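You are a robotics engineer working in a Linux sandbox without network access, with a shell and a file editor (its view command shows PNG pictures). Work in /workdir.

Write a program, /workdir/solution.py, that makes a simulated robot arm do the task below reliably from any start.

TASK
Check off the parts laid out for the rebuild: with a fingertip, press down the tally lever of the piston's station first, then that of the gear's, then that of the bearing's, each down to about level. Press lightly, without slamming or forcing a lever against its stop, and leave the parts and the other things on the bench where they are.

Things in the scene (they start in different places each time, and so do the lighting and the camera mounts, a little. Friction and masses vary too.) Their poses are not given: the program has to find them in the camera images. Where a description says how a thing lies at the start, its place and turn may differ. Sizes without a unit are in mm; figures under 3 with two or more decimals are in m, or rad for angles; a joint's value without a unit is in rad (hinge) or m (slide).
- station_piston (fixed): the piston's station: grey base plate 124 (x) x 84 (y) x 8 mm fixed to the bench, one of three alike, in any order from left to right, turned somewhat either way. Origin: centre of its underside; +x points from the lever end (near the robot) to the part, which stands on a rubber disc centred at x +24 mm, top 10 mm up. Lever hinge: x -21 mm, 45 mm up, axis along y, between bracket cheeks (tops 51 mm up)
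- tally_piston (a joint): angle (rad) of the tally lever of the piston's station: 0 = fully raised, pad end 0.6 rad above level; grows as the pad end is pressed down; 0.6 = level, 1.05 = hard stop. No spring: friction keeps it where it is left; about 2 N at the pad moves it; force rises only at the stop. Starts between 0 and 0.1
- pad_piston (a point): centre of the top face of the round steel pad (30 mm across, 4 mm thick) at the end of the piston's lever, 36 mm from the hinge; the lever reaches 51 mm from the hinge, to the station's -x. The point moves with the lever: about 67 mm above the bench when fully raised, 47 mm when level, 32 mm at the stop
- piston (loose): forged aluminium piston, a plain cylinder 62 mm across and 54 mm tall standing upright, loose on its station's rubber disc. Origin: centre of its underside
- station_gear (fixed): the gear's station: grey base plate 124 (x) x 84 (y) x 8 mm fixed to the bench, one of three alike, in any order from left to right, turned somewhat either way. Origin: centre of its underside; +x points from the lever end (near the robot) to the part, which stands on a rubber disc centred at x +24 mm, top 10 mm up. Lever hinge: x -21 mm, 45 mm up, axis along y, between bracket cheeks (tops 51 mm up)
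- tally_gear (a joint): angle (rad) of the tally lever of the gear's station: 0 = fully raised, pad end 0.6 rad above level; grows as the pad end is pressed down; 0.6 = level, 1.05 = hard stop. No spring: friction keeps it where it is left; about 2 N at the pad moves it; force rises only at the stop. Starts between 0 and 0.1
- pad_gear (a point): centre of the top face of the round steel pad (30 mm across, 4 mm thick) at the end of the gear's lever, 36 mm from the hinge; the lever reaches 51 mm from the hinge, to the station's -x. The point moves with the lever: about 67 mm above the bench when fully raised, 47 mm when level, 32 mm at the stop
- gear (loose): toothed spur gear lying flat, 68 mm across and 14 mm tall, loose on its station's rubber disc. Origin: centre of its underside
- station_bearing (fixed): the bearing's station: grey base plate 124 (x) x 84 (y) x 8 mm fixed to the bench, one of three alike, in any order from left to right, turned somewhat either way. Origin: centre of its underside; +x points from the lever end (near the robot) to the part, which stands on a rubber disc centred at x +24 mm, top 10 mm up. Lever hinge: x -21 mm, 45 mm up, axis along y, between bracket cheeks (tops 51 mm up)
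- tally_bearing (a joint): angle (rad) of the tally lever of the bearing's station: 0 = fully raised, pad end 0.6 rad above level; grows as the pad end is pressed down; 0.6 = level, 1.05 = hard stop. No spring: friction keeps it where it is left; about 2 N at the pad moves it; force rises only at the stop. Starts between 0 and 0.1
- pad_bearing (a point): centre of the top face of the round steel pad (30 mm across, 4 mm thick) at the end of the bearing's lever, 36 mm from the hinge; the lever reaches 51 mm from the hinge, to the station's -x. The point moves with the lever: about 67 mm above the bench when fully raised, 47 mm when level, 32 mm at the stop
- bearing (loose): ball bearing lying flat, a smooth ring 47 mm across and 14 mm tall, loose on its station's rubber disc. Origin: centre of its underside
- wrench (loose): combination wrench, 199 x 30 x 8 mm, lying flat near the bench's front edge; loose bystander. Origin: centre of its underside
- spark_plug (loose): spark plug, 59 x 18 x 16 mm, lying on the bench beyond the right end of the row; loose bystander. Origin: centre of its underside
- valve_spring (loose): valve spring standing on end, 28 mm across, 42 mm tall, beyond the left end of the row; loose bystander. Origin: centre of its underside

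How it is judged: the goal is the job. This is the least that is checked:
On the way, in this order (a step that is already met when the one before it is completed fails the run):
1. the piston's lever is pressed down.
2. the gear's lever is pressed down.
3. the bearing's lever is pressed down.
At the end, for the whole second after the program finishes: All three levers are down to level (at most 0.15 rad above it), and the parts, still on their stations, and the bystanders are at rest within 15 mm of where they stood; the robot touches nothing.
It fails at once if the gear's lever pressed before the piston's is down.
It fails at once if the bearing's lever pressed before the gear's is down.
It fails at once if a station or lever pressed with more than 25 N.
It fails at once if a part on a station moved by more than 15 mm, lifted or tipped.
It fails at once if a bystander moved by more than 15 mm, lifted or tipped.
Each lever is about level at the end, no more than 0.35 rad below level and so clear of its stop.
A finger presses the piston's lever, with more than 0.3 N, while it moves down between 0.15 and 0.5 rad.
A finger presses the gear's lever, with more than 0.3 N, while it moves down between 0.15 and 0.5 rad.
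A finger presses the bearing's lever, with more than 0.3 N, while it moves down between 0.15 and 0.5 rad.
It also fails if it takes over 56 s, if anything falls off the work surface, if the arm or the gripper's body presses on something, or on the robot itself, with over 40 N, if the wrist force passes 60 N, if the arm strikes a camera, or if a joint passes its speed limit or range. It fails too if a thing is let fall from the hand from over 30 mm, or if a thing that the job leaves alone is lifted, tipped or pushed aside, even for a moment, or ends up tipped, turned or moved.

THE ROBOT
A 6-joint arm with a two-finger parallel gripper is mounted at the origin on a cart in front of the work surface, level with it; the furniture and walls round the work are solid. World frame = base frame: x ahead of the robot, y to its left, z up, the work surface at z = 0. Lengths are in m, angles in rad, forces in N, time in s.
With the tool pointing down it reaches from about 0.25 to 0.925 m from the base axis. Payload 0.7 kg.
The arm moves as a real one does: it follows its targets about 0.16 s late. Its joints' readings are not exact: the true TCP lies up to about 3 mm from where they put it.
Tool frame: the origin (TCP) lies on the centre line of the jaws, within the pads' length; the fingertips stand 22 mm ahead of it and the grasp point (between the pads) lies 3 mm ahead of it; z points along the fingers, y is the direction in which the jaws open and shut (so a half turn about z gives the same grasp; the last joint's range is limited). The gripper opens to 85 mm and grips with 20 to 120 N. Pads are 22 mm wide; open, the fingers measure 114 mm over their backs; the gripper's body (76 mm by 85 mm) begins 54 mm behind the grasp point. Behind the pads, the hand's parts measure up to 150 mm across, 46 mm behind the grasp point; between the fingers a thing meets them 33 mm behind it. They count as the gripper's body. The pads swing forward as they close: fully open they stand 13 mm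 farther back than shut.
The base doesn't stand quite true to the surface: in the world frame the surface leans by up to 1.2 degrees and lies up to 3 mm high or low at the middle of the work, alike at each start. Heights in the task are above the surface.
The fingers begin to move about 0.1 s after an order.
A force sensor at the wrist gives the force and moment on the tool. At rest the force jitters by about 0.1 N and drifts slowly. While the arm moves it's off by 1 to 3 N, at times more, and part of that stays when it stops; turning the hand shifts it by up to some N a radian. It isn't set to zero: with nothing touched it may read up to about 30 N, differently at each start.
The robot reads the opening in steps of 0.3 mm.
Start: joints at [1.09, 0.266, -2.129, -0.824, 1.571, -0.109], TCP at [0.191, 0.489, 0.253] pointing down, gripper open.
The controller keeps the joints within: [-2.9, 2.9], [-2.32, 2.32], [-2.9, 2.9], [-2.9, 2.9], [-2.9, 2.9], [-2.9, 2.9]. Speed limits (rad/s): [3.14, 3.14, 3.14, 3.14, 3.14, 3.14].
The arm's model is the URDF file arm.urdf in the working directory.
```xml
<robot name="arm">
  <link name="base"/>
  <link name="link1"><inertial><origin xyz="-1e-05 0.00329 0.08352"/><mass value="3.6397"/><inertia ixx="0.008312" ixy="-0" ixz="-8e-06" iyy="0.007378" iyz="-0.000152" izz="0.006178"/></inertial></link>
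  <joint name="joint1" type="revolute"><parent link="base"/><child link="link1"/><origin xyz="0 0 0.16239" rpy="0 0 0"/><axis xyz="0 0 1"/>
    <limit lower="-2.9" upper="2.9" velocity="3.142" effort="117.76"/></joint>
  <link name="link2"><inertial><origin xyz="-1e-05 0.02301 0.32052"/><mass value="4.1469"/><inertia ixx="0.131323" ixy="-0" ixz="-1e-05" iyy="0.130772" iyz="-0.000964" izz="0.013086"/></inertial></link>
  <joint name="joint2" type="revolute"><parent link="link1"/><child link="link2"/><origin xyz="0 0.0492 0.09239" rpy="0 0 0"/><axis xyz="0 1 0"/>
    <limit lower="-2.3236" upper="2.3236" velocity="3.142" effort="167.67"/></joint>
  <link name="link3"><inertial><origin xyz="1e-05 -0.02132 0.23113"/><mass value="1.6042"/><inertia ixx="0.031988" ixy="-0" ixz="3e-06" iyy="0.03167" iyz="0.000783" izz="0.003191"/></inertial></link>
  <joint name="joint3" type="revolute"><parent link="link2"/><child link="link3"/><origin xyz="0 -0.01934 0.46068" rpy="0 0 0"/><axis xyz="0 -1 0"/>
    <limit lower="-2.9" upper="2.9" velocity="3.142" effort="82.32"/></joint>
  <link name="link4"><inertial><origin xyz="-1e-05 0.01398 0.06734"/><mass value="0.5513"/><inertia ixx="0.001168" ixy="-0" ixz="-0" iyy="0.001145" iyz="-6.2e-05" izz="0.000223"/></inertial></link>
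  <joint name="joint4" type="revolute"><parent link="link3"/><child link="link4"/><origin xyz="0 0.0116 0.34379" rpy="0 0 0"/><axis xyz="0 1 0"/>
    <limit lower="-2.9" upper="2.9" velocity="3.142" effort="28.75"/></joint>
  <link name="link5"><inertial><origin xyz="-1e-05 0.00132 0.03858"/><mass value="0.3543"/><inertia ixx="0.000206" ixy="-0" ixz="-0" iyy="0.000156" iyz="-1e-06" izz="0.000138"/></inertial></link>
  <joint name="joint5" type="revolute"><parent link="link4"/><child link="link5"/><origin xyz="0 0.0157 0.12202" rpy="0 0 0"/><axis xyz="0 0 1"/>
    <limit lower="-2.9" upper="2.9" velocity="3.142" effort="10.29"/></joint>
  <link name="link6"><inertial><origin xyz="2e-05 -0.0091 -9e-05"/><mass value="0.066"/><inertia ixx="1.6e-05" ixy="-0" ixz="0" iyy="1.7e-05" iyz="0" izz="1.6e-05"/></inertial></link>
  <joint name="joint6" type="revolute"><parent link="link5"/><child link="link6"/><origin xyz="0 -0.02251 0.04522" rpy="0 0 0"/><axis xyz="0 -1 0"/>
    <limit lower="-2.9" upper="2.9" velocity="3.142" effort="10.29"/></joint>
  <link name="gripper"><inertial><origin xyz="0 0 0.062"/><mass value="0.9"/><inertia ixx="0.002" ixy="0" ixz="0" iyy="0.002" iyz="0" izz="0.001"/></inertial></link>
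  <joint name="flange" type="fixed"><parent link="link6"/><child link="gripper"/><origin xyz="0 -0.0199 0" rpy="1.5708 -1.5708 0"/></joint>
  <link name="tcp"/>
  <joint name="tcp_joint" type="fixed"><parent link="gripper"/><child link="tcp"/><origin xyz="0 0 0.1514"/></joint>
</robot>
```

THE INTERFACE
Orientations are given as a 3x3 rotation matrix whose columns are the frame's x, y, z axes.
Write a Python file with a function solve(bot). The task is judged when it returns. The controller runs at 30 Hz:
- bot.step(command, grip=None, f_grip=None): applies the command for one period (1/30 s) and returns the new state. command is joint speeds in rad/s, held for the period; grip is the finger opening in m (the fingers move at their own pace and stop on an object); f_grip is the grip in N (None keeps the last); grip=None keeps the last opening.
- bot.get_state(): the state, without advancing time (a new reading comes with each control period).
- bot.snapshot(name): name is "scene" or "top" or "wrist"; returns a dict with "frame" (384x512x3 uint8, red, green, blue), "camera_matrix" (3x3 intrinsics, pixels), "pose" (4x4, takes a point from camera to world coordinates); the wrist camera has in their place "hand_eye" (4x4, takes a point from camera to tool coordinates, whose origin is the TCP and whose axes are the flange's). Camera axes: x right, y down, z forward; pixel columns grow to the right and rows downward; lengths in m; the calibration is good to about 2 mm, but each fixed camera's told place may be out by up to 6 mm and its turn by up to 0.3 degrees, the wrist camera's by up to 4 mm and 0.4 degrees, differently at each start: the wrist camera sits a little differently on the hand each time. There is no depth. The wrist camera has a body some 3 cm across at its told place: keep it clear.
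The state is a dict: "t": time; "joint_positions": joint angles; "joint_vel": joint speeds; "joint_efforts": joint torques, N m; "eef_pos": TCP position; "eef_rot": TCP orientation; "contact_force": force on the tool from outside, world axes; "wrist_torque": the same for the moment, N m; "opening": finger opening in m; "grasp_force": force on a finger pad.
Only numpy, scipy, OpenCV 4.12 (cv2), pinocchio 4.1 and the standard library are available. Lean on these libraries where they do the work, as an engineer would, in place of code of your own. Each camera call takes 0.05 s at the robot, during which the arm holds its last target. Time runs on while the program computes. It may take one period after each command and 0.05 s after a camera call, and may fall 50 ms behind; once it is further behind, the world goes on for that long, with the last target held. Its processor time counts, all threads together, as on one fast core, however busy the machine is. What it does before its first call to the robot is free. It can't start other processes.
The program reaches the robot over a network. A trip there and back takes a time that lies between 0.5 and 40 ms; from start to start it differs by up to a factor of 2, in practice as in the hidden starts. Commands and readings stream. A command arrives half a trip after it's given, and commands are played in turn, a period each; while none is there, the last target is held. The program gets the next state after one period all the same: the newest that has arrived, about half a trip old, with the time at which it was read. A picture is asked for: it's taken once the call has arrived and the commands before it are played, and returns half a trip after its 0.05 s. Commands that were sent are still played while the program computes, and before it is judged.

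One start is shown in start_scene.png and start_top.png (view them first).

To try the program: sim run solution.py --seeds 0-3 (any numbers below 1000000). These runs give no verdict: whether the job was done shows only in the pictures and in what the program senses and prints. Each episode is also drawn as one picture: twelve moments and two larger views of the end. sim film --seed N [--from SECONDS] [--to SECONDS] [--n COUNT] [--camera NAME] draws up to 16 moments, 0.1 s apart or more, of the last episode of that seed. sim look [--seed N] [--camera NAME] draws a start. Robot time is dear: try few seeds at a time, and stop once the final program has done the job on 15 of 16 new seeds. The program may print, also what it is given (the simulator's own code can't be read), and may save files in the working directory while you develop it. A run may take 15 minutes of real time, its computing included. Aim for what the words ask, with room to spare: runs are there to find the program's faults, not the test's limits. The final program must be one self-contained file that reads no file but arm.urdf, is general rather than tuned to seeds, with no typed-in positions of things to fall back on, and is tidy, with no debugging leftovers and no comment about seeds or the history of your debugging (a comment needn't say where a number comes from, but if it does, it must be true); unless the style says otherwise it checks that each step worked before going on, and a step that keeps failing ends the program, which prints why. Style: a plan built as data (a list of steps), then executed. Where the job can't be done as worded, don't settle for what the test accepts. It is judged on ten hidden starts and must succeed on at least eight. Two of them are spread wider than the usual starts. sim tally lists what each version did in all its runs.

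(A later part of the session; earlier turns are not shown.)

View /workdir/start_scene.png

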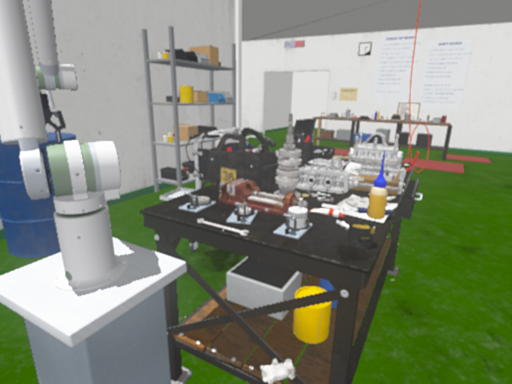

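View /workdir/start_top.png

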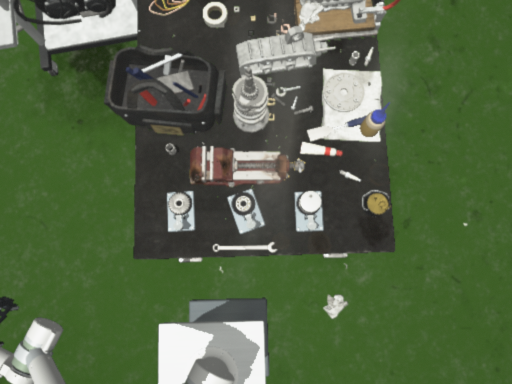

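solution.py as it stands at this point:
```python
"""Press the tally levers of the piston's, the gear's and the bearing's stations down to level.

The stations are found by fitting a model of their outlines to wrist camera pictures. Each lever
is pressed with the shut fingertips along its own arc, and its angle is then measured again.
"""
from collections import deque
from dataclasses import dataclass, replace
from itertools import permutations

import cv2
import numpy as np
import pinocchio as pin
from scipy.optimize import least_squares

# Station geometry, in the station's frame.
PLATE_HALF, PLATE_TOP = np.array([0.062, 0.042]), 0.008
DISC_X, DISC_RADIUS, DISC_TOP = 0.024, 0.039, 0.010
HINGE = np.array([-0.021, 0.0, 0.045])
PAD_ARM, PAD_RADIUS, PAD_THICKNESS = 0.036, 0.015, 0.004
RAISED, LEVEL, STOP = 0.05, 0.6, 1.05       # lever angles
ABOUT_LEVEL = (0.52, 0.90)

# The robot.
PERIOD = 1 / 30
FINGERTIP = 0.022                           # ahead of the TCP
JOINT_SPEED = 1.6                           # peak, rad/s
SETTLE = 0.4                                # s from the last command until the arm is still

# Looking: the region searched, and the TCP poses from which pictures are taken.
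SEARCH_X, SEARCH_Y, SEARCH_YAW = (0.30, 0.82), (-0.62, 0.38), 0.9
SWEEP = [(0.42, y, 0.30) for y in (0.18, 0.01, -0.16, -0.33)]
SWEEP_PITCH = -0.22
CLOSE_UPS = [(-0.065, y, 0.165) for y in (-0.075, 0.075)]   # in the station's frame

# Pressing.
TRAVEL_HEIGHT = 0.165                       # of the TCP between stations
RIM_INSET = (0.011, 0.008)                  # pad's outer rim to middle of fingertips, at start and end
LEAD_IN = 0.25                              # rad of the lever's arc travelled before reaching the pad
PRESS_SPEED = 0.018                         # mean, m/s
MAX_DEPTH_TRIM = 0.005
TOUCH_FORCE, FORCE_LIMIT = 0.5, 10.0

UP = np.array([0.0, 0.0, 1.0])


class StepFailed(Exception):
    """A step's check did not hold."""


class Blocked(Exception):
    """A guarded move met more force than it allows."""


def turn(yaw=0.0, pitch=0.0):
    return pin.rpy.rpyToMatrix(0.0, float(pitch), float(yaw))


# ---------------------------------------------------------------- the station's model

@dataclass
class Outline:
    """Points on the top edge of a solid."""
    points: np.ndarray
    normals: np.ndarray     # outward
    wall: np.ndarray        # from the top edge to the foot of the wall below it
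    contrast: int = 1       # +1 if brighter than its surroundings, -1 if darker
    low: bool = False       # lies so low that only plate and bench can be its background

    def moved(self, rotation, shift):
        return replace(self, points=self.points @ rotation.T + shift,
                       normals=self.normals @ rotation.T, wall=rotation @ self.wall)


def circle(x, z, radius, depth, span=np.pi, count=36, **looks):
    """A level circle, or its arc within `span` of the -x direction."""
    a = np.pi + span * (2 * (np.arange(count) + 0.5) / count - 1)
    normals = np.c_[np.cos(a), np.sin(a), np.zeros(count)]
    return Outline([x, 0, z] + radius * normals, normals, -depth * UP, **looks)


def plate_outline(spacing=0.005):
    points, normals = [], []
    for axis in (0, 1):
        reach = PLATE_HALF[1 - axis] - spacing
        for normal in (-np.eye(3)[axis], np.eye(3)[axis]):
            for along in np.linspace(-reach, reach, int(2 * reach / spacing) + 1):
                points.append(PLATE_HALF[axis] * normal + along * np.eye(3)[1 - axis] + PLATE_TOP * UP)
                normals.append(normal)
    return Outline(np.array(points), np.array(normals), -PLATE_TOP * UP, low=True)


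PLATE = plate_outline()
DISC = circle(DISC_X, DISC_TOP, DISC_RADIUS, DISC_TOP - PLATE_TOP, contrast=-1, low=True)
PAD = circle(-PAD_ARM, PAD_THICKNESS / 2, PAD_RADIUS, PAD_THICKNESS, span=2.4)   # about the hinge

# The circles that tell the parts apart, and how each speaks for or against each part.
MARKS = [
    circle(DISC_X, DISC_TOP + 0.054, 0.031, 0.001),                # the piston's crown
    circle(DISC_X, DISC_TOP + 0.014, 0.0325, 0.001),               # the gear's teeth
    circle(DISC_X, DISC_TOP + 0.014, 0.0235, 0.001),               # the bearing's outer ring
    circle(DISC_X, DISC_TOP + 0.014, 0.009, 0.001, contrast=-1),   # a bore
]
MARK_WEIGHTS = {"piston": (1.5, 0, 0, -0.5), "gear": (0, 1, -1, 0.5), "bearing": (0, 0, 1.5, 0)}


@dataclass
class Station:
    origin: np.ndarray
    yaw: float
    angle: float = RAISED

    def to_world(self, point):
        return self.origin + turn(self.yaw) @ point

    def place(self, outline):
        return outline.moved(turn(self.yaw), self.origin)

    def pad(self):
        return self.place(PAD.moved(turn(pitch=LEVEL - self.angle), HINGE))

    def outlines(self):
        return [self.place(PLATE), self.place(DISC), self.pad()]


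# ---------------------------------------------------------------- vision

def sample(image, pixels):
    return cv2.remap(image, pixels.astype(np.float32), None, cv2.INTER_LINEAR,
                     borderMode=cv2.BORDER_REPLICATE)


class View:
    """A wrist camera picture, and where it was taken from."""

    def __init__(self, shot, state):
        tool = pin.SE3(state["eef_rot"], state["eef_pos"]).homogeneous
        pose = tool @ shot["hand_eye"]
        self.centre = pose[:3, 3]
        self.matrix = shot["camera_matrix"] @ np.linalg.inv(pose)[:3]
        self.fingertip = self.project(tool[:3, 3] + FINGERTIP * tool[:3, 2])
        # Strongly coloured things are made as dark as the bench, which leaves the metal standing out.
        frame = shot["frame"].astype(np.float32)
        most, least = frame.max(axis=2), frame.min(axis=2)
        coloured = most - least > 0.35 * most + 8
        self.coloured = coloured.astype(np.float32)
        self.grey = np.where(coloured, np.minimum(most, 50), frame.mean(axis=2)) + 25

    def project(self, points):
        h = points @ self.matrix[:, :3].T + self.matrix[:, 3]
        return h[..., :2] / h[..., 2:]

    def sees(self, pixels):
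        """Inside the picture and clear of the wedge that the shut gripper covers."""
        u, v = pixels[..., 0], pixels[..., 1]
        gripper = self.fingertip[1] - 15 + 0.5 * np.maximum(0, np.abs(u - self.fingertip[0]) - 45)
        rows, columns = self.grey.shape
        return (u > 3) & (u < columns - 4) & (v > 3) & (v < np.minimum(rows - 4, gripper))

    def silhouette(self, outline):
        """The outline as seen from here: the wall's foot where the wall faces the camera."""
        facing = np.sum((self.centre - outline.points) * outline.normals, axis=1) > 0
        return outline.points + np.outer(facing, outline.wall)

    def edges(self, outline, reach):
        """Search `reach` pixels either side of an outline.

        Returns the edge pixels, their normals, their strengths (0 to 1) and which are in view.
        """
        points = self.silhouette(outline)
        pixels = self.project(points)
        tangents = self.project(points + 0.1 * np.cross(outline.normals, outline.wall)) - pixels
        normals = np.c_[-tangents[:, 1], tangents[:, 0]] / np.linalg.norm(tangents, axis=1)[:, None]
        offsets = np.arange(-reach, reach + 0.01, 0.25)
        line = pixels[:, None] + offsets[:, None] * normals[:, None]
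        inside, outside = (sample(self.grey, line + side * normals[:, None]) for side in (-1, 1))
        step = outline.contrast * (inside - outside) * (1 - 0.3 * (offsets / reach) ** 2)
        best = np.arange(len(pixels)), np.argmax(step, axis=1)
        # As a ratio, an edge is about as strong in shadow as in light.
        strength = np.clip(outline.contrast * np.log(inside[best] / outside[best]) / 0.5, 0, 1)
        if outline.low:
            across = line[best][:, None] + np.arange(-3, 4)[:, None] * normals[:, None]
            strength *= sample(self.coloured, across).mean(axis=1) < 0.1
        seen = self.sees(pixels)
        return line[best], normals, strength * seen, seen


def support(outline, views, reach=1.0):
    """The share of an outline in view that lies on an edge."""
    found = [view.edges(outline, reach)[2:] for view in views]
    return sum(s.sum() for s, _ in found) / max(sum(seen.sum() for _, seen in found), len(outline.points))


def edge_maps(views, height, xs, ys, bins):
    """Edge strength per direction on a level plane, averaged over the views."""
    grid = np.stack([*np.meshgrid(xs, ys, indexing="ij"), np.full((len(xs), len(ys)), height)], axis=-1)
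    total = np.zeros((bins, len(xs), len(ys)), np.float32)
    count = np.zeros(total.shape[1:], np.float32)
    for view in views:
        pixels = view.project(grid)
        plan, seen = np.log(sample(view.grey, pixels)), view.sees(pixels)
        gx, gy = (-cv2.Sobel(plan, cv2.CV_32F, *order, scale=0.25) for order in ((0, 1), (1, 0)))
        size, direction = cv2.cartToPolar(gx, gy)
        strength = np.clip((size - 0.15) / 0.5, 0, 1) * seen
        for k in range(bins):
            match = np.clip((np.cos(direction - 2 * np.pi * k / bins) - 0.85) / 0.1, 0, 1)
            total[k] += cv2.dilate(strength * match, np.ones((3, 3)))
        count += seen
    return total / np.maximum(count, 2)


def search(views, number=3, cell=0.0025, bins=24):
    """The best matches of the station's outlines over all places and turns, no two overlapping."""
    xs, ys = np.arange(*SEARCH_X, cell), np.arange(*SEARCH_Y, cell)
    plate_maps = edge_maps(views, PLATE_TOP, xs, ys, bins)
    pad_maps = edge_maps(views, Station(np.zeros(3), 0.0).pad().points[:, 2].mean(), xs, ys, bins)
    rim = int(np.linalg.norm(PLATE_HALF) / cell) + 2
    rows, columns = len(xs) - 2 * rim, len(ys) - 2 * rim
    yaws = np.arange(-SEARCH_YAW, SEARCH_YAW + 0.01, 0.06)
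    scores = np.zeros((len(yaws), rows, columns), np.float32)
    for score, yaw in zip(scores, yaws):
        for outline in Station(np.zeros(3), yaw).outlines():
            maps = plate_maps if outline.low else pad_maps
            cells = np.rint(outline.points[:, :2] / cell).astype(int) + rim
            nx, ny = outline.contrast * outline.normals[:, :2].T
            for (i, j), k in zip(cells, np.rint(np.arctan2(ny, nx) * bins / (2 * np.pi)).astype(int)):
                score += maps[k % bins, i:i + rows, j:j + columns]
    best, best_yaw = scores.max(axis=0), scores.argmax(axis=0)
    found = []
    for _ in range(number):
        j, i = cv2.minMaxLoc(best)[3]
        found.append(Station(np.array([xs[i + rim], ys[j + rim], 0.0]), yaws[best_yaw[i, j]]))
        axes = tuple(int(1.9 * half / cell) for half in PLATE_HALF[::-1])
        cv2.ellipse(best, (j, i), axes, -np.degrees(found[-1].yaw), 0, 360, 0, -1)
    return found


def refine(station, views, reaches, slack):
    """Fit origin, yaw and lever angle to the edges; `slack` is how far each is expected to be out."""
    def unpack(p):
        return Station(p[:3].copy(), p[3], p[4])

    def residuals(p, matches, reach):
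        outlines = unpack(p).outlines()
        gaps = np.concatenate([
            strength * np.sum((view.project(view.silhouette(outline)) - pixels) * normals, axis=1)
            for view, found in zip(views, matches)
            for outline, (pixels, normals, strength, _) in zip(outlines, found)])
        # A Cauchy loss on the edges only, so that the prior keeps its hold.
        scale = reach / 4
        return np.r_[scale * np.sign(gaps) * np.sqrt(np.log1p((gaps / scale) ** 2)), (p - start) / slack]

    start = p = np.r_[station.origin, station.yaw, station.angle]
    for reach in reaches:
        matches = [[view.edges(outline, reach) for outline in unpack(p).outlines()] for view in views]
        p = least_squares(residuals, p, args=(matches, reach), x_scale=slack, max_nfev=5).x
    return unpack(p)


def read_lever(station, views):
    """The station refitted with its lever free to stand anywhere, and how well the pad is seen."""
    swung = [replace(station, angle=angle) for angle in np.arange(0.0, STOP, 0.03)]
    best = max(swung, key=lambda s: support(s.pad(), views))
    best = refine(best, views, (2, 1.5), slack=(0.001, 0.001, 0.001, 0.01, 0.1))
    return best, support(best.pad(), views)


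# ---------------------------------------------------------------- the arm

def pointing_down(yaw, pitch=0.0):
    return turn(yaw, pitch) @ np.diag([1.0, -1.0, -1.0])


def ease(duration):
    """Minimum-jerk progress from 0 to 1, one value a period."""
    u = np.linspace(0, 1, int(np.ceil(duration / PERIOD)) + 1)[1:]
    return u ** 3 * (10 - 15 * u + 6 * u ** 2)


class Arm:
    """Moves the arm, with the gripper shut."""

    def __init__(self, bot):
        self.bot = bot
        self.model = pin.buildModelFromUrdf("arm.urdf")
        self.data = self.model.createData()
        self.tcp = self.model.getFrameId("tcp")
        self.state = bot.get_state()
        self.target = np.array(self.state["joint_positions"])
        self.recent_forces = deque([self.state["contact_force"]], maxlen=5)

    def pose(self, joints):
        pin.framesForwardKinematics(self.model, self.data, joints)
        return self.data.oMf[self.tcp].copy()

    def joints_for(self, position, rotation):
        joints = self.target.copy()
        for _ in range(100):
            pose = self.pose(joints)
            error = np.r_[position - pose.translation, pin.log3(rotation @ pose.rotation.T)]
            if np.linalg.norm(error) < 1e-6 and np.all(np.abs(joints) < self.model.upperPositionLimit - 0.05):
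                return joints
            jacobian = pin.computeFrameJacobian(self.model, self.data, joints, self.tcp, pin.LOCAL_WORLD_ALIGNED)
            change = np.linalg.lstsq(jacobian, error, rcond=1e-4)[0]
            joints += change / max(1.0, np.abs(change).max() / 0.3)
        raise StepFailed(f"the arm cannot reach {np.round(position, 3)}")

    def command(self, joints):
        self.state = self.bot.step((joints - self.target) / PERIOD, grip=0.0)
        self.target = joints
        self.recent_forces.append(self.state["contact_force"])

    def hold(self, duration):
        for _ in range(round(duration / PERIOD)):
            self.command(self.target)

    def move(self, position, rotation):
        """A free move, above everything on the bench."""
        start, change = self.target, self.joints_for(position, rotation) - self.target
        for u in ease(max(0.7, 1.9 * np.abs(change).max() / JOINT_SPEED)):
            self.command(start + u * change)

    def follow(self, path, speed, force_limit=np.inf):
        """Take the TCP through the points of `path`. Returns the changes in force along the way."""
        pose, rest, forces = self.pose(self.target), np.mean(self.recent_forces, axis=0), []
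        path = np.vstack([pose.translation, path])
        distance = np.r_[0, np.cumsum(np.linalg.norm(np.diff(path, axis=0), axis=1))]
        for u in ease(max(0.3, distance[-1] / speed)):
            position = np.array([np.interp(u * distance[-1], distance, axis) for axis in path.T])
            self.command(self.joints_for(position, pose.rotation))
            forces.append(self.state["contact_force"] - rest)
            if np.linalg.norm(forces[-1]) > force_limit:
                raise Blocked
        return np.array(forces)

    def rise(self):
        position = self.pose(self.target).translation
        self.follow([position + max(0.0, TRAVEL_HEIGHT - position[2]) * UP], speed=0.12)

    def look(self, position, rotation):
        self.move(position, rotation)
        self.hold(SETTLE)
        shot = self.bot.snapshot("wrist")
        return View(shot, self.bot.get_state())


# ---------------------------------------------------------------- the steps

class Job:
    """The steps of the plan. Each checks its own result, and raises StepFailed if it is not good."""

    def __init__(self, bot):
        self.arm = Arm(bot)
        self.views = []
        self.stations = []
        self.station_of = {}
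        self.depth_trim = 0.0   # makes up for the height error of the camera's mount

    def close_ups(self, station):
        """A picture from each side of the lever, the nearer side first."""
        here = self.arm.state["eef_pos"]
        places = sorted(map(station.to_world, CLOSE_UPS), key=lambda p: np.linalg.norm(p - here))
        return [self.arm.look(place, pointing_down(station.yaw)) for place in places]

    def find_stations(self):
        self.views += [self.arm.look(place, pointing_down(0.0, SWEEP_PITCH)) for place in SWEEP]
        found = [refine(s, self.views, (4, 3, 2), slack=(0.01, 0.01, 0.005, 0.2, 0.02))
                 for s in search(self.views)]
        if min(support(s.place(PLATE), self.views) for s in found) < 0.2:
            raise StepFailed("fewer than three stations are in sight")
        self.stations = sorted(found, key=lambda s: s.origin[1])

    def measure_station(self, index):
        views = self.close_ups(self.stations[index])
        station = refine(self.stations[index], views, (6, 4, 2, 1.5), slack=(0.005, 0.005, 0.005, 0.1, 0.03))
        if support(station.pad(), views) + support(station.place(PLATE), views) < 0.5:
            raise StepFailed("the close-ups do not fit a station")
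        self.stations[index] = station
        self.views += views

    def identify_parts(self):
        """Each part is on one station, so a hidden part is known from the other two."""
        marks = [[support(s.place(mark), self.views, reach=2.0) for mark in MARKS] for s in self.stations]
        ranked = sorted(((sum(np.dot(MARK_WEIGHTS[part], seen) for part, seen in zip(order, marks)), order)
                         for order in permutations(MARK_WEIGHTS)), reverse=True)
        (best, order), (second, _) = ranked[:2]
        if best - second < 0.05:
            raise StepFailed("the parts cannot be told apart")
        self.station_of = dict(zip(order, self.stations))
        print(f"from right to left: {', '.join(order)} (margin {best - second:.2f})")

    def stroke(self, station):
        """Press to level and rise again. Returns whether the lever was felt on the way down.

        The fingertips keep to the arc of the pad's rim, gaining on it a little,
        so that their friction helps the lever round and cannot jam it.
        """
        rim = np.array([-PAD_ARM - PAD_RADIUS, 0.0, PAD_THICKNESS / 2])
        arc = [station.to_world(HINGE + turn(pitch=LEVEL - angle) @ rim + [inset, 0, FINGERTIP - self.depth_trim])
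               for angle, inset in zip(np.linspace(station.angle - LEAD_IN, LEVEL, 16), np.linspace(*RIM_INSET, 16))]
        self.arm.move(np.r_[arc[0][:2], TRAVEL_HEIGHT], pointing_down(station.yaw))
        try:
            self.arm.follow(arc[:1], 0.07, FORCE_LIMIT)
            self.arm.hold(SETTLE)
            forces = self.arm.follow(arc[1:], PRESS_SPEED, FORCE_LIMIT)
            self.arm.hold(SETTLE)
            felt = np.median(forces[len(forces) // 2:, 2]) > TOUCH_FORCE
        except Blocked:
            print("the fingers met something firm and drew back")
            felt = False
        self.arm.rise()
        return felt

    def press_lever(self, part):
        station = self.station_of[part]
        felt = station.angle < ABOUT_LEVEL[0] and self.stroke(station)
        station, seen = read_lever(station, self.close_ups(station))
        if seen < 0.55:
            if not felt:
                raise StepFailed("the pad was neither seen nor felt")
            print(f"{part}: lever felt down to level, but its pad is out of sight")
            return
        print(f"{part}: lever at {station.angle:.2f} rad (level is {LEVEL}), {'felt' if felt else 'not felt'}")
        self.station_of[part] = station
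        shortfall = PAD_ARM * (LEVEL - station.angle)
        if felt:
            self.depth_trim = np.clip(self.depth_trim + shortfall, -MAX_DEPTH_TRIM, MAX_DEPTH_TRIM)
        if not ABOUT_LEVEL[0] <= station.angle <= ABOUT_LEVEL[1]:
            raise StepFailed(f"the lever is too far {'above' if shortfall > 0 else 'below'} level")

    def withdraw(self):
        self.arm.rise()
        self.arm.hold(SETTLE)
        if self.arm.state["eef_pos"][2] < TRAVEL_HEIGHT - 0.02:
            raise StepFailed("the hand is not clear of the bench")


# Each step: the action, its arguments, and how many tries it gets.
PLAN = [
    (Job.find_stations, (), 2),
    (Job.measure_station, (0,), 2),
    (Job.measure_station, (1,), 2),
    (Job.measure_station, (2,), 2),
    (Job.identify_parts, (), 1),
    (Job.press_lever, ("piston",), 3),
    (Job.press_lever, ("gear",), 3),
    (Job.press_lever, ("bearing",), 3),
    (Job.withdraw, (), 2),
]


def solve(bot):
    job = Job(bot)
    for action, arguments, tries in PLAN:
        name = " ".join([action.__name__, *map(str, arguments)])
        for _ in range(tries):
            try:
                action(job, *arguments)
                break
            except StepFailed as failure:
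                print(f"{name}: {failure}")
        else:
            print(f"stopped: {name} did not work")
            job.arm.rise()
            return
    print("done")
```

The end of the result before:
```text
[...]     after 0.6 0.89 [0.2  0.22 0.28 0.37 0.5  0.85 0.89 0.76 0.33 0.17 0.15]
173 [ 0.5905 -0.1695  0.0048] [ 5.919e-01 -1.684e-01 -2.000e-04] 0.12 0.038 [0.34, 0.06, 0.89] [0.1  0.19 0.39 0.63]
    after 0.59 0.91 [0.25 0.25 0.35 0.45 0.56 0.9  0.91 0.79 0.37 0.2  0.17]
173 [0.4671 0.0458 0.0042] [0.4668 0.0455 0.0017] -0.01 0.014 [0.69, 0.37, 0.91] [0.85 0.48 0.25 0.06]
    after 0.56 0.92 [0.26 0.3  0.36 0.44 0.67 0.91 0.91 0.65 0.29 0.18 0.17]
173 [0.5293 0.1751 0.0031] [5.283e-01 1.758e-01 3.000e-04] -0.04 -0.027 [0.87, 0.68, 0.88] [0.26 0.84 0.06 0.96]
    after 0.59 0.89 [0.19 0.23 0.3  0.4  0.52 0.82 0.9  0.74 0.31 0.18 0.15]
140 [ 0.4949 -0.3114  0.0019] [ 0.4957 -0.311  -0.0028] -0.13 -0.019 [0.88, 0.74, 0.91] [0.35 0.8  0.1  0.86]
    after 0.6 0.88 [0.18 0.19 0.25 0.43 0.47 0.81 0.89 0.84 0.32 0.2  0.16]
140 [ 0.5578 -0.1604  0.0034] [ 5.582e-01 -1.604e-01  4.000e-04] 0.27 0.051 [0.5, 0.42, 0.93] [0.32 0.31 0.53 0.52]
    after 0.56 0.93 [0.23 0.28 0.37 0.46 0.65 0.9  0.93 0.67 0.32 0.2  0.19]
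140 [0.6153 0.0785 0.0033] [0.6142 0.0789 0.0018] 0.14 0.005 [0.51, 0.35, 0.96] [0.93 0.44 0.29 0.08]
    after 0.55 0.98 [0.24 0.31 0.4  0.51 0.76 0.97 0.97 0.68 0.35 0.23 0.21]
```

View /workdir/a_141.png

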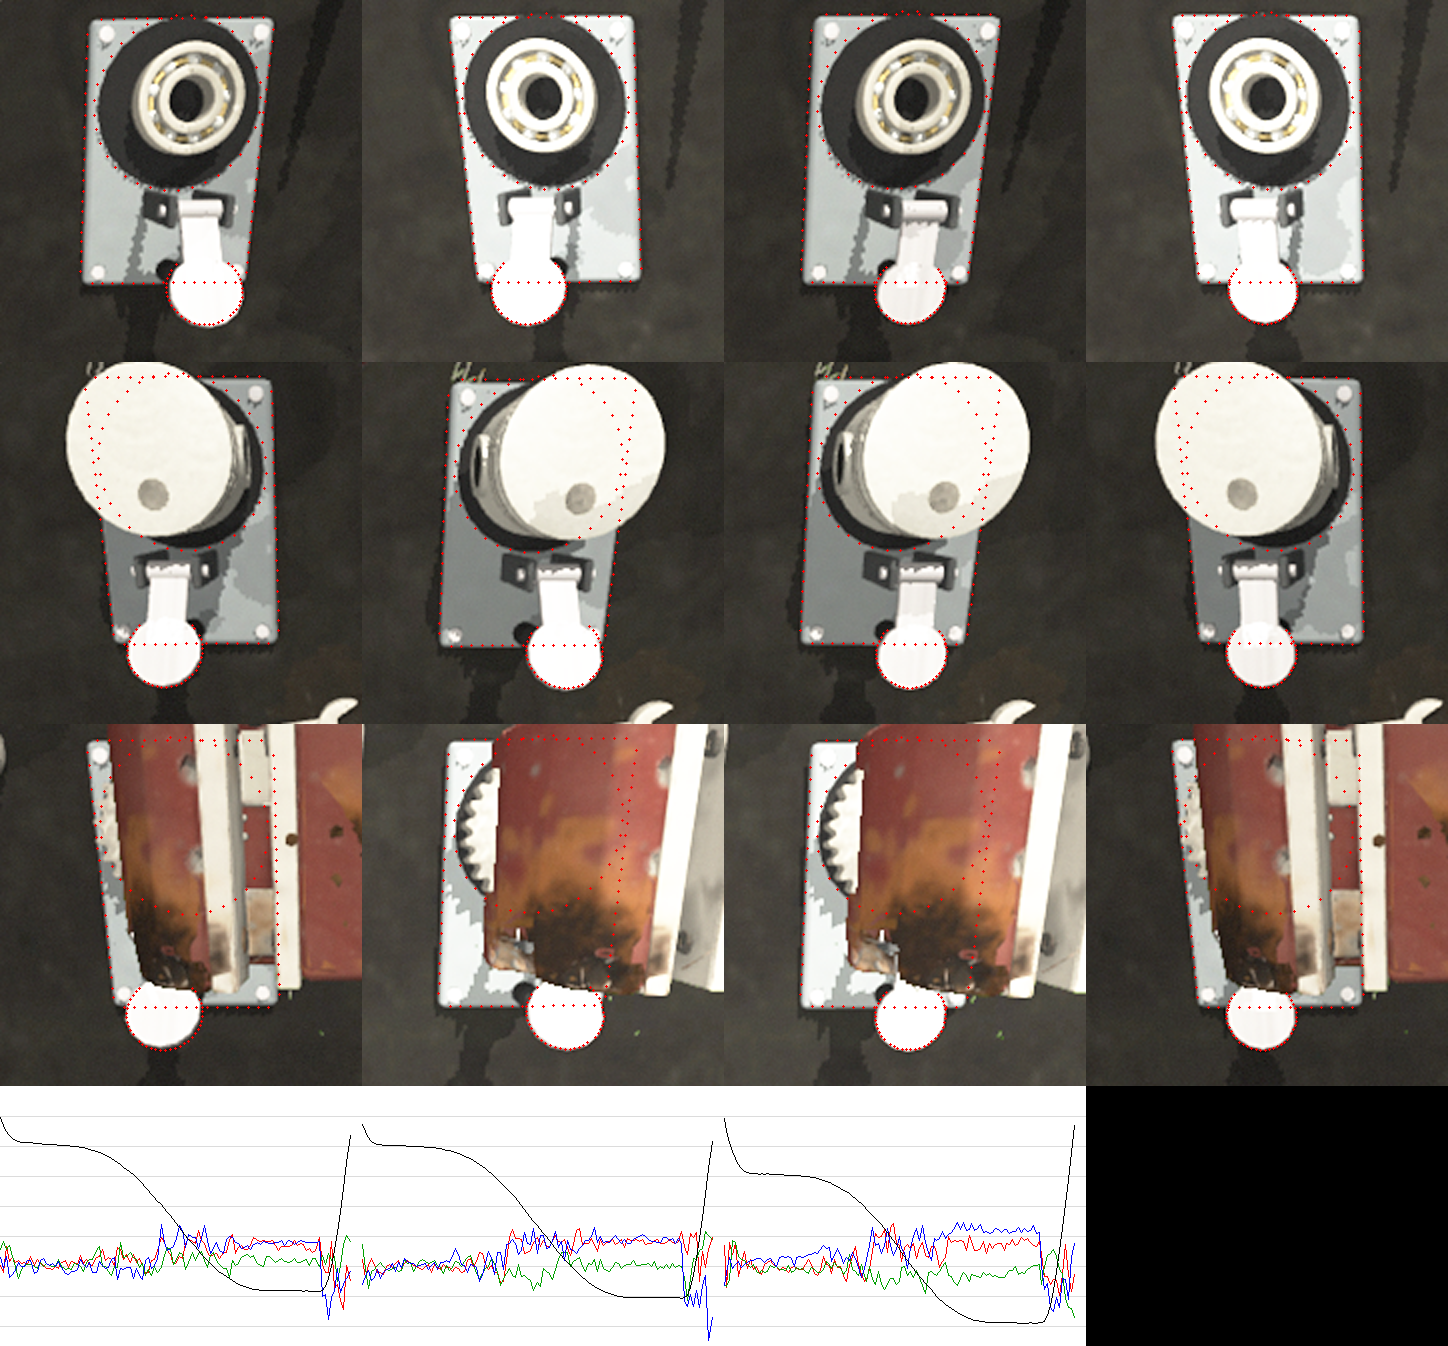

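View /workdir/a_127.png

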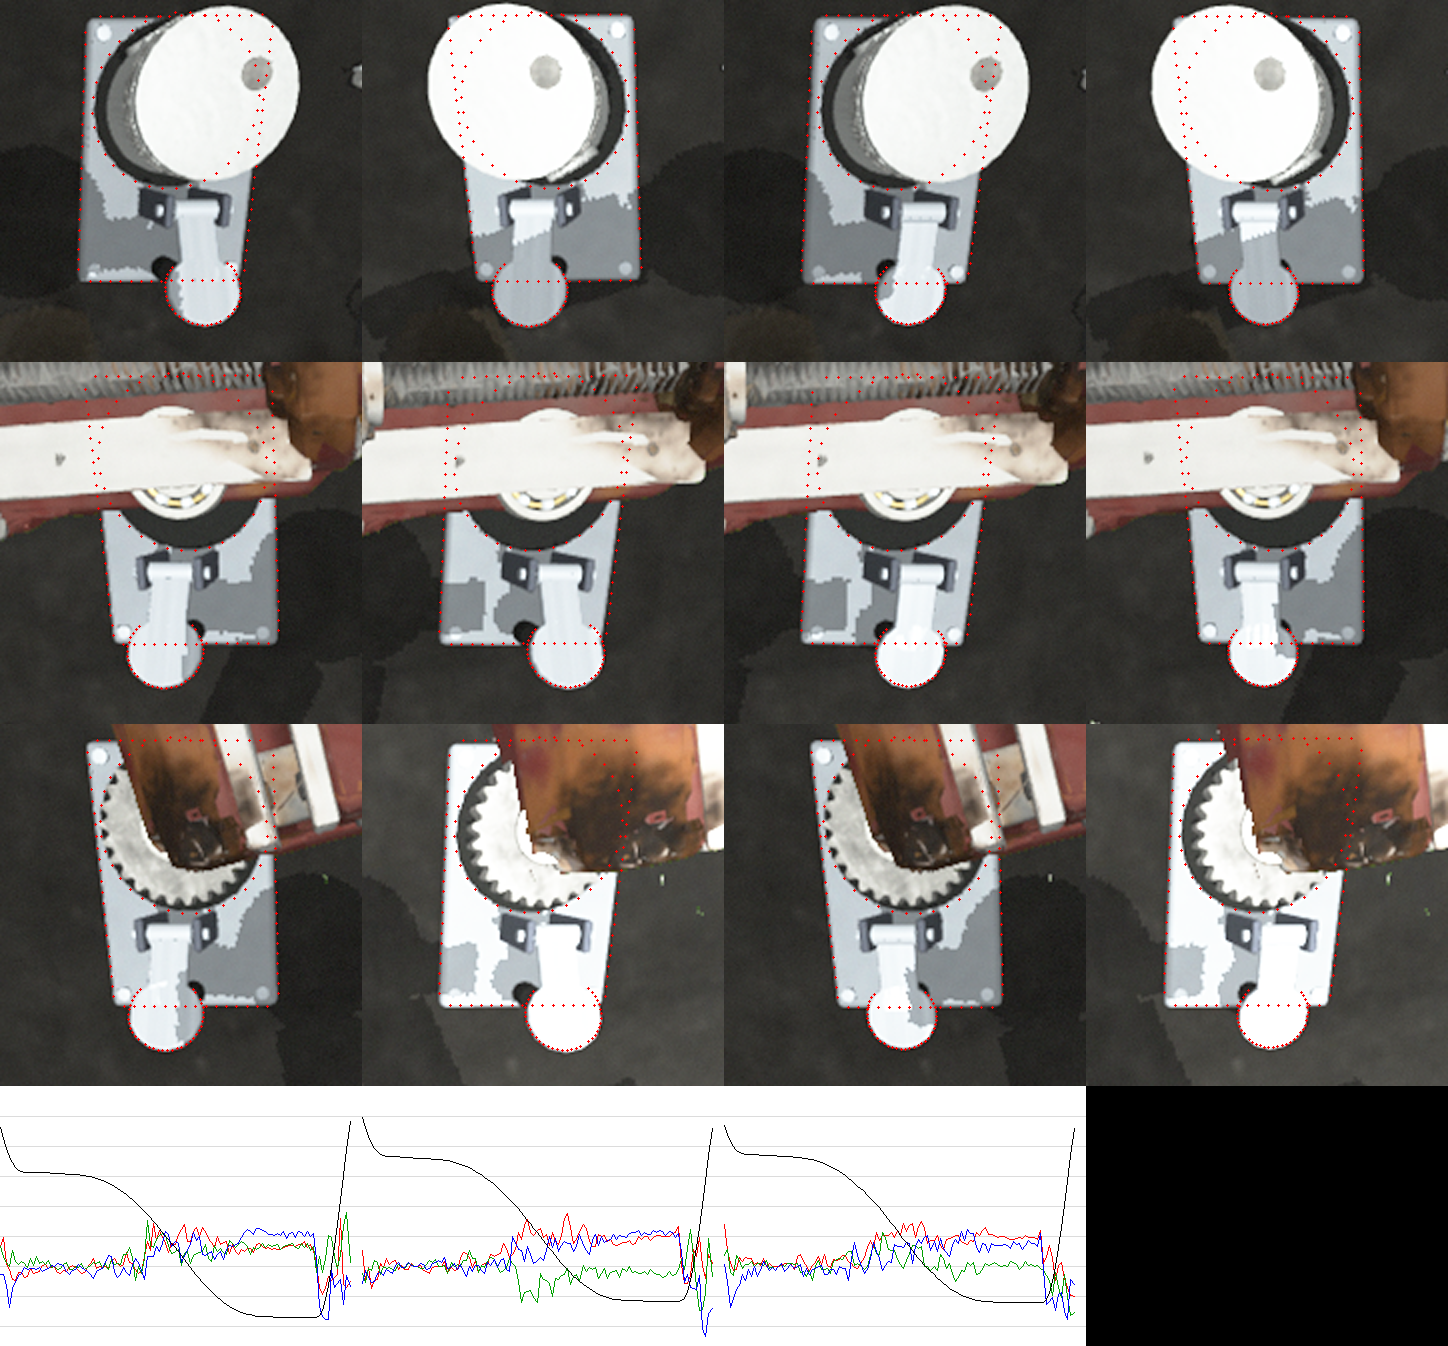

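```bash
cd /workdir; python - <<'E'
s=open('solution.py').read()
a='''        if felt:
            self.depth_trim'''
assert a in s
s=s.replace(a,'''        if station.angle > LEVEL / 2:   # a lever that was missed says nothing about the height
            self.depth_trim''')
s=s.replace('''print(f"from right to left: {', '.join(order)} (margin {best - second:.2f})")''','''print(f"from right to left: {', '.join(order)} (ahead of the next best order by {best - second:.2f})")''')
open('solution.py','w').write(s)
open('fault.py','w').write(s.replace("FINGERTIP - self.depth_trim]","FINGERTIP + 0.005 - self.depth_trim]"))
E
sim run fault.py --seeds 173; cat solution.py
```

```text
seed 173: ran (45.03 s, 0.22 s of it while the program computed)
  peaks (forces smoothed over 0.04 s; joint_speed as a share of its limit): {'wrist_N': 2.8, 'joint_speed': 0.47}
  printed:
    from right to left: bearing, piston, gear (ahead of the next best order by 1.62)
    piston: lever at 0.46 rad (level is 0.6), felt
    press_lever piston: the lever is too far above level
    piston: lever at 0.56 rad (level is 0.6), felt
    gear: lever at 0.55 rad (level is 0.6), felt
    bearing: lever at 0.55 rad (level is 0.6), felt
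    done
seed 173 drawn, picture: /workdir/pics/film_16_173.png
1 run
"""Press the tally levers of the piston's, the gear's and the bearing's stations down to level.

The stations are found by fitting a model of their outlines to wrist camera pictures. Each lever
is pressed with the shut fingertips along its own arc, and its angle is then measured again.
"""
from collections import deque
from dataclasses import dataclass, replace
from itertools import permutations

import cv2
import numpy as np
import pinocchio as pin
from scipy.optimize import least_squares

# Station geometry, in the station's frame.
PLATE_HALF, PLATE_TOP = np.array([0.062, 0.042]), 0.008
DISC_X, DISC_RADIUS, DISC_TOP = 0.024, 0.039, 0.010
HINGE = np.array([-0.021, 0.0, 0.045])
PAD_ARM, PAD_RADIUS, PAD_THICKNESS = 0.036, 0.015, 0.004
RAISED, LEVEL, STOP = 0.05, 0.6, 1.05       # lever angles
ABOUT_LEVEL = (0.52, 0.90)

# The robot.
PERIOD = 1 / 30
FINGERTIP = 0.022                           # ahead of the TCP
JOINT_SPEED = 1.6                           # peak, rad/s
SETTLE = 0.4                                # s from the last command until the arm is still

# Looking: the region searched, and the TCP poses from which pictures are taken.
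SEARCH_X, SEARCH_Y, SEARCH_YAW = (0.30, 0.82), (-0.62, 0.38), 0.9
SWEEP = [(0.42, y, 0.30) for y in (0.18, 0.01, -0.16, -0.33)]
SWEEP_PITCH = -0.22
CLOSE_UPS = [(-0.065, y, 0.165) for y in (-0.075, 0.075)]   # in the station's frame

# Pressing.
TRAVEL_HEIGHT = 0.165                       # of the TCP between stations
RIM_INSET = (0.011, 0.008)                  # pad's outer rim to middle of fingertips, at start and end
LEAD_IN = 0.25                              # rad of the lever's arc travelled before reaching the pad
PRESS_SPEED = 0.018                         # mean, m/s
MAX_DEPTH_TRIM = 0.005
TOUCH_FORCE, FORCE_LIMIT = 0.5, 10.0

UP = np.array([0.0, 0.0, 1.0])


class StepFailed(Exception):
    """A step's check did not hold."""


class Blocked(Exception):
    """A guarded move met more force than it allows."""


def turn(yaw=0.0, pitch=0.0):
    return pin.rpy.rpyToMatrix(0.0, float(pitch), float(yaw))


# ---------------------------------------------------------------- the station's model

@dataclass
class Outline:
    """Points on the top edge of a solid."""
    points: np.ndarray
    normals: np.ndarray     # outward
    wall: np.ndarray        # from the top edge to the foot of the wall below it
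    contrast: int = 1       # +1 if brighter than its surroundings, -1 if darker
    low: bool = False       # lies so low that only plate and bench can be its background

    def moved(self, rotation, shift):
        return replace(self, points=self.points @ rotation.T + shift,
                       normals=self.normals @ rotation.T, wall=rotation @ self.wall)


def circle(x, z, radius, depth, span=np.pi, count=36, **looks):
    """A level circle, or its arc within `span` of the -x direction."""
    a = np.pi + span * (2 * (np.arange(count) + 0.5) / count - 1)
    normals = np.c_[np.cos(a), np.sin(a), np.zeros(count)]
    return Outline([x, 0, z] + radius * normals, normals, -depth * UP, **looks)


def plate_outline(spacing=0.005):
    points, normals = [], []
    for axis in (0, 1):
        reach = PLATE_HALF[1 - axis] - spacing
        for normal in (-np.eye(3)[axis], np.eye(3)[axis]):
            for along in np.linspace(-reach, reach, int(2 * reach / spacing) + 1):
                points.append(PLATE_HALF[axis] * normal + along * np.eye(3)[1 - axis] + PLATE_TOP * UP)
                normals.append(normal)
    return Outline(np.array(points), np.array(normals), -PLATE_TOP * UP, low=True)


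PLATE = plate_outline()
DISC = circle(DISC_X, DISC_TOP, DISC_RADIUS, DISC_TOP - PLATE_TOP, contrast=-1, low=True)
PAD = circle(-PAD_ARM, PAD_THICKNESS / 2, PAD_RADIUS, PAD_THICKNESS, span=2.4)   # about the hinge

# The circles that tell the parts apart, and how each speaks for or against each part.
MARKS = [
    circle(DISC_X, DISC_TOP + 0.054, 0.031, 0.001),                # the piston's crown
    circle(DISC_X, DISC_TOP + 0.014, 0.0325, 0.001),               # the gear's teeth
    circle(DISC_X, DISC_TOP + 0.014, 0.0235, 0.001),               # the bearing's outer ring
    circle(DISC_X, DISC_TOP + 0.014, 0.009, 0.001, contrast=-1),   # a bore
]
MARK_WEIGHTS = {"piston": (1.5, 0, 0, -0.5), "gear": (0, 1, -1, 0.5), "bearing": (0, 0, 1.5, 0)}


@dataclass
class Station:
    origin: np.ndarray
    yaw: float
    angle: float = RAISED

    def to_world(self, point):
        return self.origin + turn(self.yaw) @ point

    def place(self, outline):
        return outline.moved(turn(self.yaw), self.origin)

    def pad(self):
        return self.place(PAD.moved(turn(pitch=LEVEL - self.angle), HINGE))

    def outlines(self):
        return [self.place(PLATE), self.place(DISC), self.pad()]


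# ---------------------------------------------------------------- vision

def sample(image, pixels):
    return cv2.remap(image, pixels.astype(np.float32), None, cv2.INTER_LINEAR,
                     borderMode=cv2.BORDER_REPLICATE)


class View:
    """A wrist camera picture, and where it was taken from."""

    def __init__(self, shot, state):
        tool = pin.SE3(state["eef_rot"], state["eef_pos"]).homogeneous
        pose = tool @ shot["hand_eye"]
        self.centre = pose[:3, 3]
        self.matrix = shot["camera_matrix"] @ np.linalg.inv(pose)[:3]
        self.fingertip = self.project(tool[:3, 3] + FINGERTIP * tool[:3, 2])
        # Strongly coloured things are made as dark as the bench, which leaves the metal standing out.
        frame = shot["frame"].astype(np.float32)
        most, least = frame.max(axis=2), frame.min(axis=2)
        coloured = most - least > 0.35 * most + 8
        self.coloured = coloured.astype(np.float32)
        self.grey = np.where(coloured, np.minimum(most, 50), frame.mean(axis=2)) + 25

    def project(self, points):
        h = points @ self.matrix[:, :3].T + self.matrix[:, 3]
        return h[..., :2] / h[..., 2:]

    def sees(self, pixels):
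        """Inside the picture and clear of the wedge that the shut gripper covers."""
        u, v = pixels[..., 0], pixels[..., 1]
        gripper = self.fingertip[1] - 15 + 0.5 * np.maximum(0, np.abs(u - self.fingertip[0]) - 45)
        rows, columns = self.grey.shape
        return (u > 3) & (u < columns - 4) & (v > 3) & (v < np.minimum(rows - 4, gripper))

    def silhouette(self, outline):
        """The outline as seen from here: the wall's foot where the wall faces the camera."""
        facing = np.sum((self.centre - outline.points) * outline.normals, axis=1) > 0
        return outline.points + np.outer(facing, outline.wall)

    def edges(self, outline, reach):
        """Search `reach` pixels either side of an outline.

        Returns the edge pixels, their normals, their strengths (0 to 1) and which are in view.
        """
        points = self.silhouette(outline)
        pixels = self.project(points)
        tangents = self.project(points + 0.1 * np.cross(outline.normals, outline.wall)) - pixels
        normals = np.c_[-tangents[:, 1], tangents[:, 0]] / np.linalg.norm(tangents, axis=1)[:, None]
        offsets = np.arange(-reach, reach + 0.01, 0.25)
        line = pixels[:, None] + offsets[:, None] * normals[:, None]
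        inside, outside = (sample(self.grey, line + side * normals[:, None]) for side in (-1, 1))
        step = outline.contrast * (inside - outside) * (1 - 0.3 * (offsets / reach) ** 2)
        best = np.arange(len(pixels)), np.argmax(step, axis=1)
        # As a ratio, an edge is about as strong in shadow as in light.
        strength = np.clip(outline.contrast * np.log(inside[best] / outside[best]) / 0.5, 0, 1)
        if outline.low:
            across = line[best][:, None] + np.arange(-3, 4)[:, None] * normals[:, None]
            strength *= sample(self.coloured, across).mean(axis=1) < 0.1
        seen = self.sees(pixels)
        return line[best], normals, strength * seen, seen


def support(outline, views, reach=1.0):
    """The share of an outline in view that lies on an edge."""
    found = [view.edges(outline, reach)[2:] for view in views]
    return sum(s.sum() for s, _ in found) / max(sum(seen.sum() for _, seen in found), len(outline.points))


def edge_maps(views, height, xs, ys, bins):
    """Edge strength per direction on a level plane, averaged over the views."""
    grid = np.stack([*np.meshgrid(xs, ys, indexing="ij"), np.full((len(xs), len(ys)), height)], axis=-1)
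    total = np.zeros((bins, len(xs), len(ys)), np.float32)
    count = np.zeros(total.shape[1:], np.float32)
    for view in views:
        pixels = view.project(grid)
        plan, seen = np.log(sample(view.grey, pixels)), view.sees(pixels)
        gx, gy = (-cv2.Sobel(plan, cv2.CV_32F, *order, scale=0.25) for order in ((0, 1), (1, 0)))
        size, direction = cv2.cartToPolar(gx, gy)
        strength = np.clip((size - 0.15) / 0.5, 0, 1) * seen
        for k in range(bins):
            match = np.clip((np.cos(direction - 2 * np.pi * k / bins) - 0.85) / 0.1, 0, 1)
            total[k] += cv2.dilate(strength * match, np.ones((3, 3)))
        count += seen
    return total / np.maximum(count, 2)


def search(views, number=3, cell=0.0025, bins=24):
    """The best matches of the station's outlines over all places and turns, no two overlapping."""
    xs, ys = np.arange(*SEARCH_X, cell), np.arange(*SEARCH_Y, cell)
    plate_maps = edge_maps(views, PLATE_TOP, xs, ys, bins)
    pad_maps = edge_maps(views, Station(np.zeros(3), 0.0).pad().points[:, 2].mean(), xs, ys, bins)
    rim = int(np.linalg.norm(PLATE_HALF) / cell) + 2
    rows, columns = len(xs) - 2 * rim, len(ys) - 2 * rim
    yaws = np.arange(-SEARCH_YAW, SEARCH_YAW + 0.01, 0.06)
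    scores = np.zeros((len(yaws), rows, columns), np.float32)
    for score, yaw in zip(scores, yaws):
        for outline in Station(np.zeros(3), yaw).outlines():
            maps = plate_maps if outline.low else pad_maps
            cells = np.rint(outline.points[:, :2] / cell).astype(int) + rim
            nx, ny = outline.contrast * outline.normals[:, :2].T
            for (i, j), k in zip(cells, np.rint(np.arctan2(ny, nx) * bins / (2 * np.pi)).astype(int)):
                score += maps[k % bins, i:i + rows, j:j + columns]
    best, best_yaw = scores.max(axis=0), scores.argmax(axis=0)
    found = []
    for _ in range(number):
        j, i = cv2.minMaxLoc(best)[3]
        found.append(Station(np.array([xs[i + rim], ys[j + rim], 0.0]), yaws[best_yaw[i, j]]))
        axes = tuple(int(1.9 * half / cell) for half in PLATE_HALF[::-1])
        cv2.ellipse(best, (j, i), axes, -np.degrees(found[-1].yaw), 0, 360, 0, -1)
    return found


def refine(station, views, reaches, slack):
    """Fit origin, yaw and lever angle to the edges; `slack` is how far each is expected to be out."""
    def unpack(p):
        return Station(p[:3].copy(), p[3], p[4])

    def residuals(p, matches, reach):
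        outlines = unpack(p).outlines()
        gaps = np.concatenate([
            strength * np.sum((view.project(view.silhouette(outline)) - pixels) * normals, axis=1)
            for view, found in zip(views, matches)
            for outline, (pixels, normals, strength, _) in zip(outlines, found)])
        # A Cauchy loss on the edges only, so that the prior keeps its hold.
        scale = reach / 4
        return np.r_[scale * np.sign(gaps) * np.sqrt(np.log1p((gaps / scale) ** 2)), (p - start) / slack]

    start = p = np.r_[station.origin, station.yaw, station.angle]
    for reach in reaches:
        matches = [[view.edges(outline, reach) for outline in unpack(p).outlines()] for view in views]
        p = least_squares(residuals, p, args=(matches, reach), x_scale=slack, max_nfev=5).x
    return unpack(p)


def read_lever(station, views):
    """The station refitted with its lever free to stand anywhere, and how well the pad is seen."""
    swung = [replace(station, angle=angle) for angle in np.arange(0.0, STOP, 0.03)]
    best = max(swung, key=lambda s: support(s.pad(), views))
    best = refine(best, views, (2, 1.5), slack=(0.001, 0.001, 0.001, 0.01, 0.1))
    return best, support(best.pad(), views)


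# ---------------------------------------------------------------- the arm

def pointing_down(yaw, pitch=0.0):
    return turn(yaw, pitch) @ np.diag([1.0, -1.0, -1.0])


def ease(duration):
    """Minimum-jerk progress from 0 to 1, one value a period."""
    u = np.linspace(0, 1, int(np.ceil(duration / PERIOD)) + 1)[1:]
    return u ** 3 * (10 - 15 * u + 6 * u ** 2)


class Arm:
    """Moves the arm, with the gripper shut."""

    def __init__(self, bot):
        self.bot = bot
        self.model = pin.buildModelFromUrdf("arm.urdf")
        self.data = self.model.createData()
        self.tcp = self.model.getFrameId("tcp")
        self.state = bot.get_state()
        self.target = np.array(self.state["joint_positions"])
        self.recent_forces = deque([self.state["contact_force"]], maxlen=5)

    def pose(self, joints):
        pin.framesForwardKinematics(self.model, self.data, joints)
        return self.data.oMf[self.tcp].copy()

    def joints_for(self, position, rotation):
        joints = self.target.copy()
        for _ in range(100):
            pose = self.pose(joints)
            error = np.r_[position - pose.translation, pin.log3(rotation @ pose.rotation.T)]
            if np.linalg.norm(error) < 1e-6 and np.all(np.abs(joints) < self.model.upperPositionLimit - 0.05):
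                return joints
            jacobian = pin.computeFrameJacobian(self.model, self.data, joints, self.tcp, pin.LOCAL_WORLD_ALIGNED)
            change = np.linalg.lstsq(jacobian, error, rcond=1e-4)[0]
            joints += change / max(1.0, np.abs(change).max() / 0.3)
        raise StepFailed(f"the arm cannot reach {np.round(position, 3)}")

    def command(self, joints):
        self.state = self.bot.step((joints - self.target) / PERIOD, grip=0.0)
        self.target = joints
        self.recent_forces.append(self.state["contact_force"])

    def hold(self, duration):
        for _ in range(round(duration / PERIOD)):
            self.command(self.target)

    def move(self, position, rotation):
        """A free move, above everything on the bench."""
        start, change = self.target, self.joints_for(position, rotation) - self.target
        for u in ease(max(0.7, 1.9 * np.abs(change).max() / JOINT_SPEED)):
            self.command(start + u * change)

    def follow(self, path, speed, force_limit=np.inf):
        """Take the TCP through the points of `path`. Returns the changes in force along the way."""
        pose, rest, forces = self.pose(self.target), np.mean(self.recent_forces, axis=0), []
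        path = np.vstack([pose.translation, path])
        distance = np.r_[0, np.cumsum(np.linalg.norm(np.diff(path, axis=0), axis=1))]
        for u in ease(max(0.3, distance[-1] / speed)):
            position = np.array([np.interp(u * distance[-1], distance, axis) for axis in path.T])
            self.command(self.joints_for(position, pose.rotation))
            forces.append(self.state["contact_force"] - rest)
            if np.linalg.norm(forces[-1]) > force_limit:
                raise Blocked
        return np.array(forces)

    def rise(self):
        position = self.pose(self.target).translation
        self.follow([position + max(0.0, TRAVEL_HEIGHT - position[2]) * UP], speed=0.12)

    def look(self, position, rotation):
        self.move(position, rotation)
        self.hold(SETTLE)
        shot = self.bot.snapshot("wrist")
        return View(shot, self.bot.get_state())


# ---------------------------------------------------------------- the steps

class Job:
    """The steps of the plan. Each checks its own result, and raises StepFailed if it is not good."""

    def __init__(self, bot):
        self.arm = Arm(bot)
        self.views = []
        self.stations = []
        self.station_of = {}
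        self.depth_trim = 0.0   # makes up for the height error of the camera's mount

    def close_ups(self, station):
        """A picture from each side of the lever, the nearer side first."""
        here = self.arm.state["eef_pos"]
        places = sorted(map(station.to_world, CLOSE_UPS), key=lambda p: np.linalg.norm(p - here))
        return [self.arm.look(place, pointing_down(station.yaw)) for place in places]

    def find_stations(self):
        self.views += [self.arm.look(place, pointing_down(0.0, SWEEP_PITCH)) for place in SWEEP]
        found = [refine(s, self.views, (4, 3, 2), slack=(0.01, 0.01, 0.005, 0.2, 0.02))
                 for s in search(self.views)]
        if min(support(s.place(PLATE), self.views) for s in found) < 0.2:
            raise StepFailed("fewer than three stations are in sight")
        self.stations = sorted(found, key=lambda s: s.origin[1])

    def measure_station(self, index):
        views = self.close_ups(self.stations[index])
        station = refine(self.stations[index], views, (6, 4, 2, 1.5), slack=(0.005, 0.005, 0.005, 0.1, 0.03))
        if support(station.pad(), views) + support(station.place(PLATE), views) < 0.5:
            raise StepFailed("the close-ups do not fit a station")
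        self.stations[index] = station
        self.views += views

    def identify_parts(self):
        """Each part is on one station, so a hidden part is known from the other two."""
        marks = [[support(s.place(mark), self.views, reach=2.0) for mark in MARKS] for s in self.stations]
        ranked = sorted(((sum(np.dot(MARK_WEIGHTS[part], seen) for part, seen in zip(order, marks)), order)
                         for order in permutations(MARK_WEIGHTS)), reverse=True)
        (best, order), (second, _) = ranked[:2]
        if best - second < 0.05:
            raise StepFailed("the parts cannot be told apart")
        self.station_of = dict(zip(order, self.stations))
        print(f"from right to left: {', '.join(order)} (ahead of the next best order by {best - second:.2f})")

    def stroke(self, station):
        """Press to level and rise again. Returns whether the lever was felt on the way down.

        The fingertips keep to the arc of the pad's rim, gaining on it a little,
        so that their friction helps the lever round and cannot jam it.
        """
        rim = np.array([-PAD_ARM - PAD_RADIUS, 0.0, PAD_THICKNESS / 2])
        arc = [station.to_world(HINGE + turn(pitch=LEVEL - angle) @ rim + [inset, 0, FINGERTIP - self.depth_trim])
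               for angle, inset in zip(np.linspace(station.angle - LEAD_IN, LEVEL, 16), np.linspace(*RIM_INSET, 16))]
        self.arm.move(np.r_[arc[0][:2], TRAVEL_HEIGHT], pointing_down(station.yaw))
        try:
            self.arm.follow(arc[:1], 0.07, FORCE_LIMIT)
            self.arm.hold(SETTLE)
            forces = self.arm.follow(arc[1:], PRESS_SPEED, FORCE_LIMIT)
            self.arm.hold(SETTLE)
            felt = np.median(forces[len(forces) // 2:, 2]) > TOUCH_FORCE
        except Blocked:
            print("the fingers met something firm and drew back")
            felt = False
        self.arm.rise()
        return felt

    def press_lever(self, part):
        station = self.station_of[part]
        felt = station.angle < ABOUT_LEVEL[0] and self.stroke(station)
        station, seen = read_lever(station, self.close_ups(station))
        if seen < 0.55:
            if not felt:
                raise StepFailed("the pad was neither seen nor felt")
            print(f"{part}: lever felt down to level, but its pad is out of sight")
            return
        print(f"{part}: lever at {station.angle:.2f} rad (level is {LEVEL}), {'felt' if felt else 'not felt'}")
        self.station_of[part] = station
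        shortfall = PAD_ARM * (LEVEL - station.angle)
        if station.angle > LEVEL / 2:   # a lever that was missed says nothing about the height
            self.depth_trim = np.clip(self.depth_trim + shortfall, -MAX_DEPTH_TRIM, MAX_DEPTH_TRIM)
        if not ABOUT_LEVEL[0] <= station.angle <= ABOUT_LEVEL[1]:
            raise StepFailed(f"the lever is too far {'above' if shortfall > 0 else 'below'} level")

    def withdraw(self):
        self.arm.rise()
        self.arm.hold(SETTLE)
        if self.arm.state["eef_pos"][2] < TRAVEL_HEIGHT - 0.02:
            raise StepFailed("the hand is not clear of the bench")


# Each step: the action, its arguments, and how many tries it gets.
PLAN = [
    (Job.find_stations, (), 2),
    (Job.measure_station, (0,), 2),
    (Job.measure_station, (1,), 2),
    (Job.measure_station, (2,), 2),
    (Job.identify_parts, (), 1),
    (Job.press_lever, ("piston",), 3),
    (Job.press_lever, ("gear",), 3),
    (Job.press_lever, ("bearing",), 3),
    (Job.withdraw, (), 2),
]


def solve(bot):
    job = Job(bot)
    for action, arguments, tries in PLAN:
        name = " ".join([action.__name__, *map(str, arguments)])
        for _ in range(tries):
            try:
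                action(job, *arguments)
                break
            except StepFailed as failure:
                print(f"{name}: {failure}")
        else:
            print(f"stopped: {name} did not work")
            job.arm.rise()
            return
    print("done")
```

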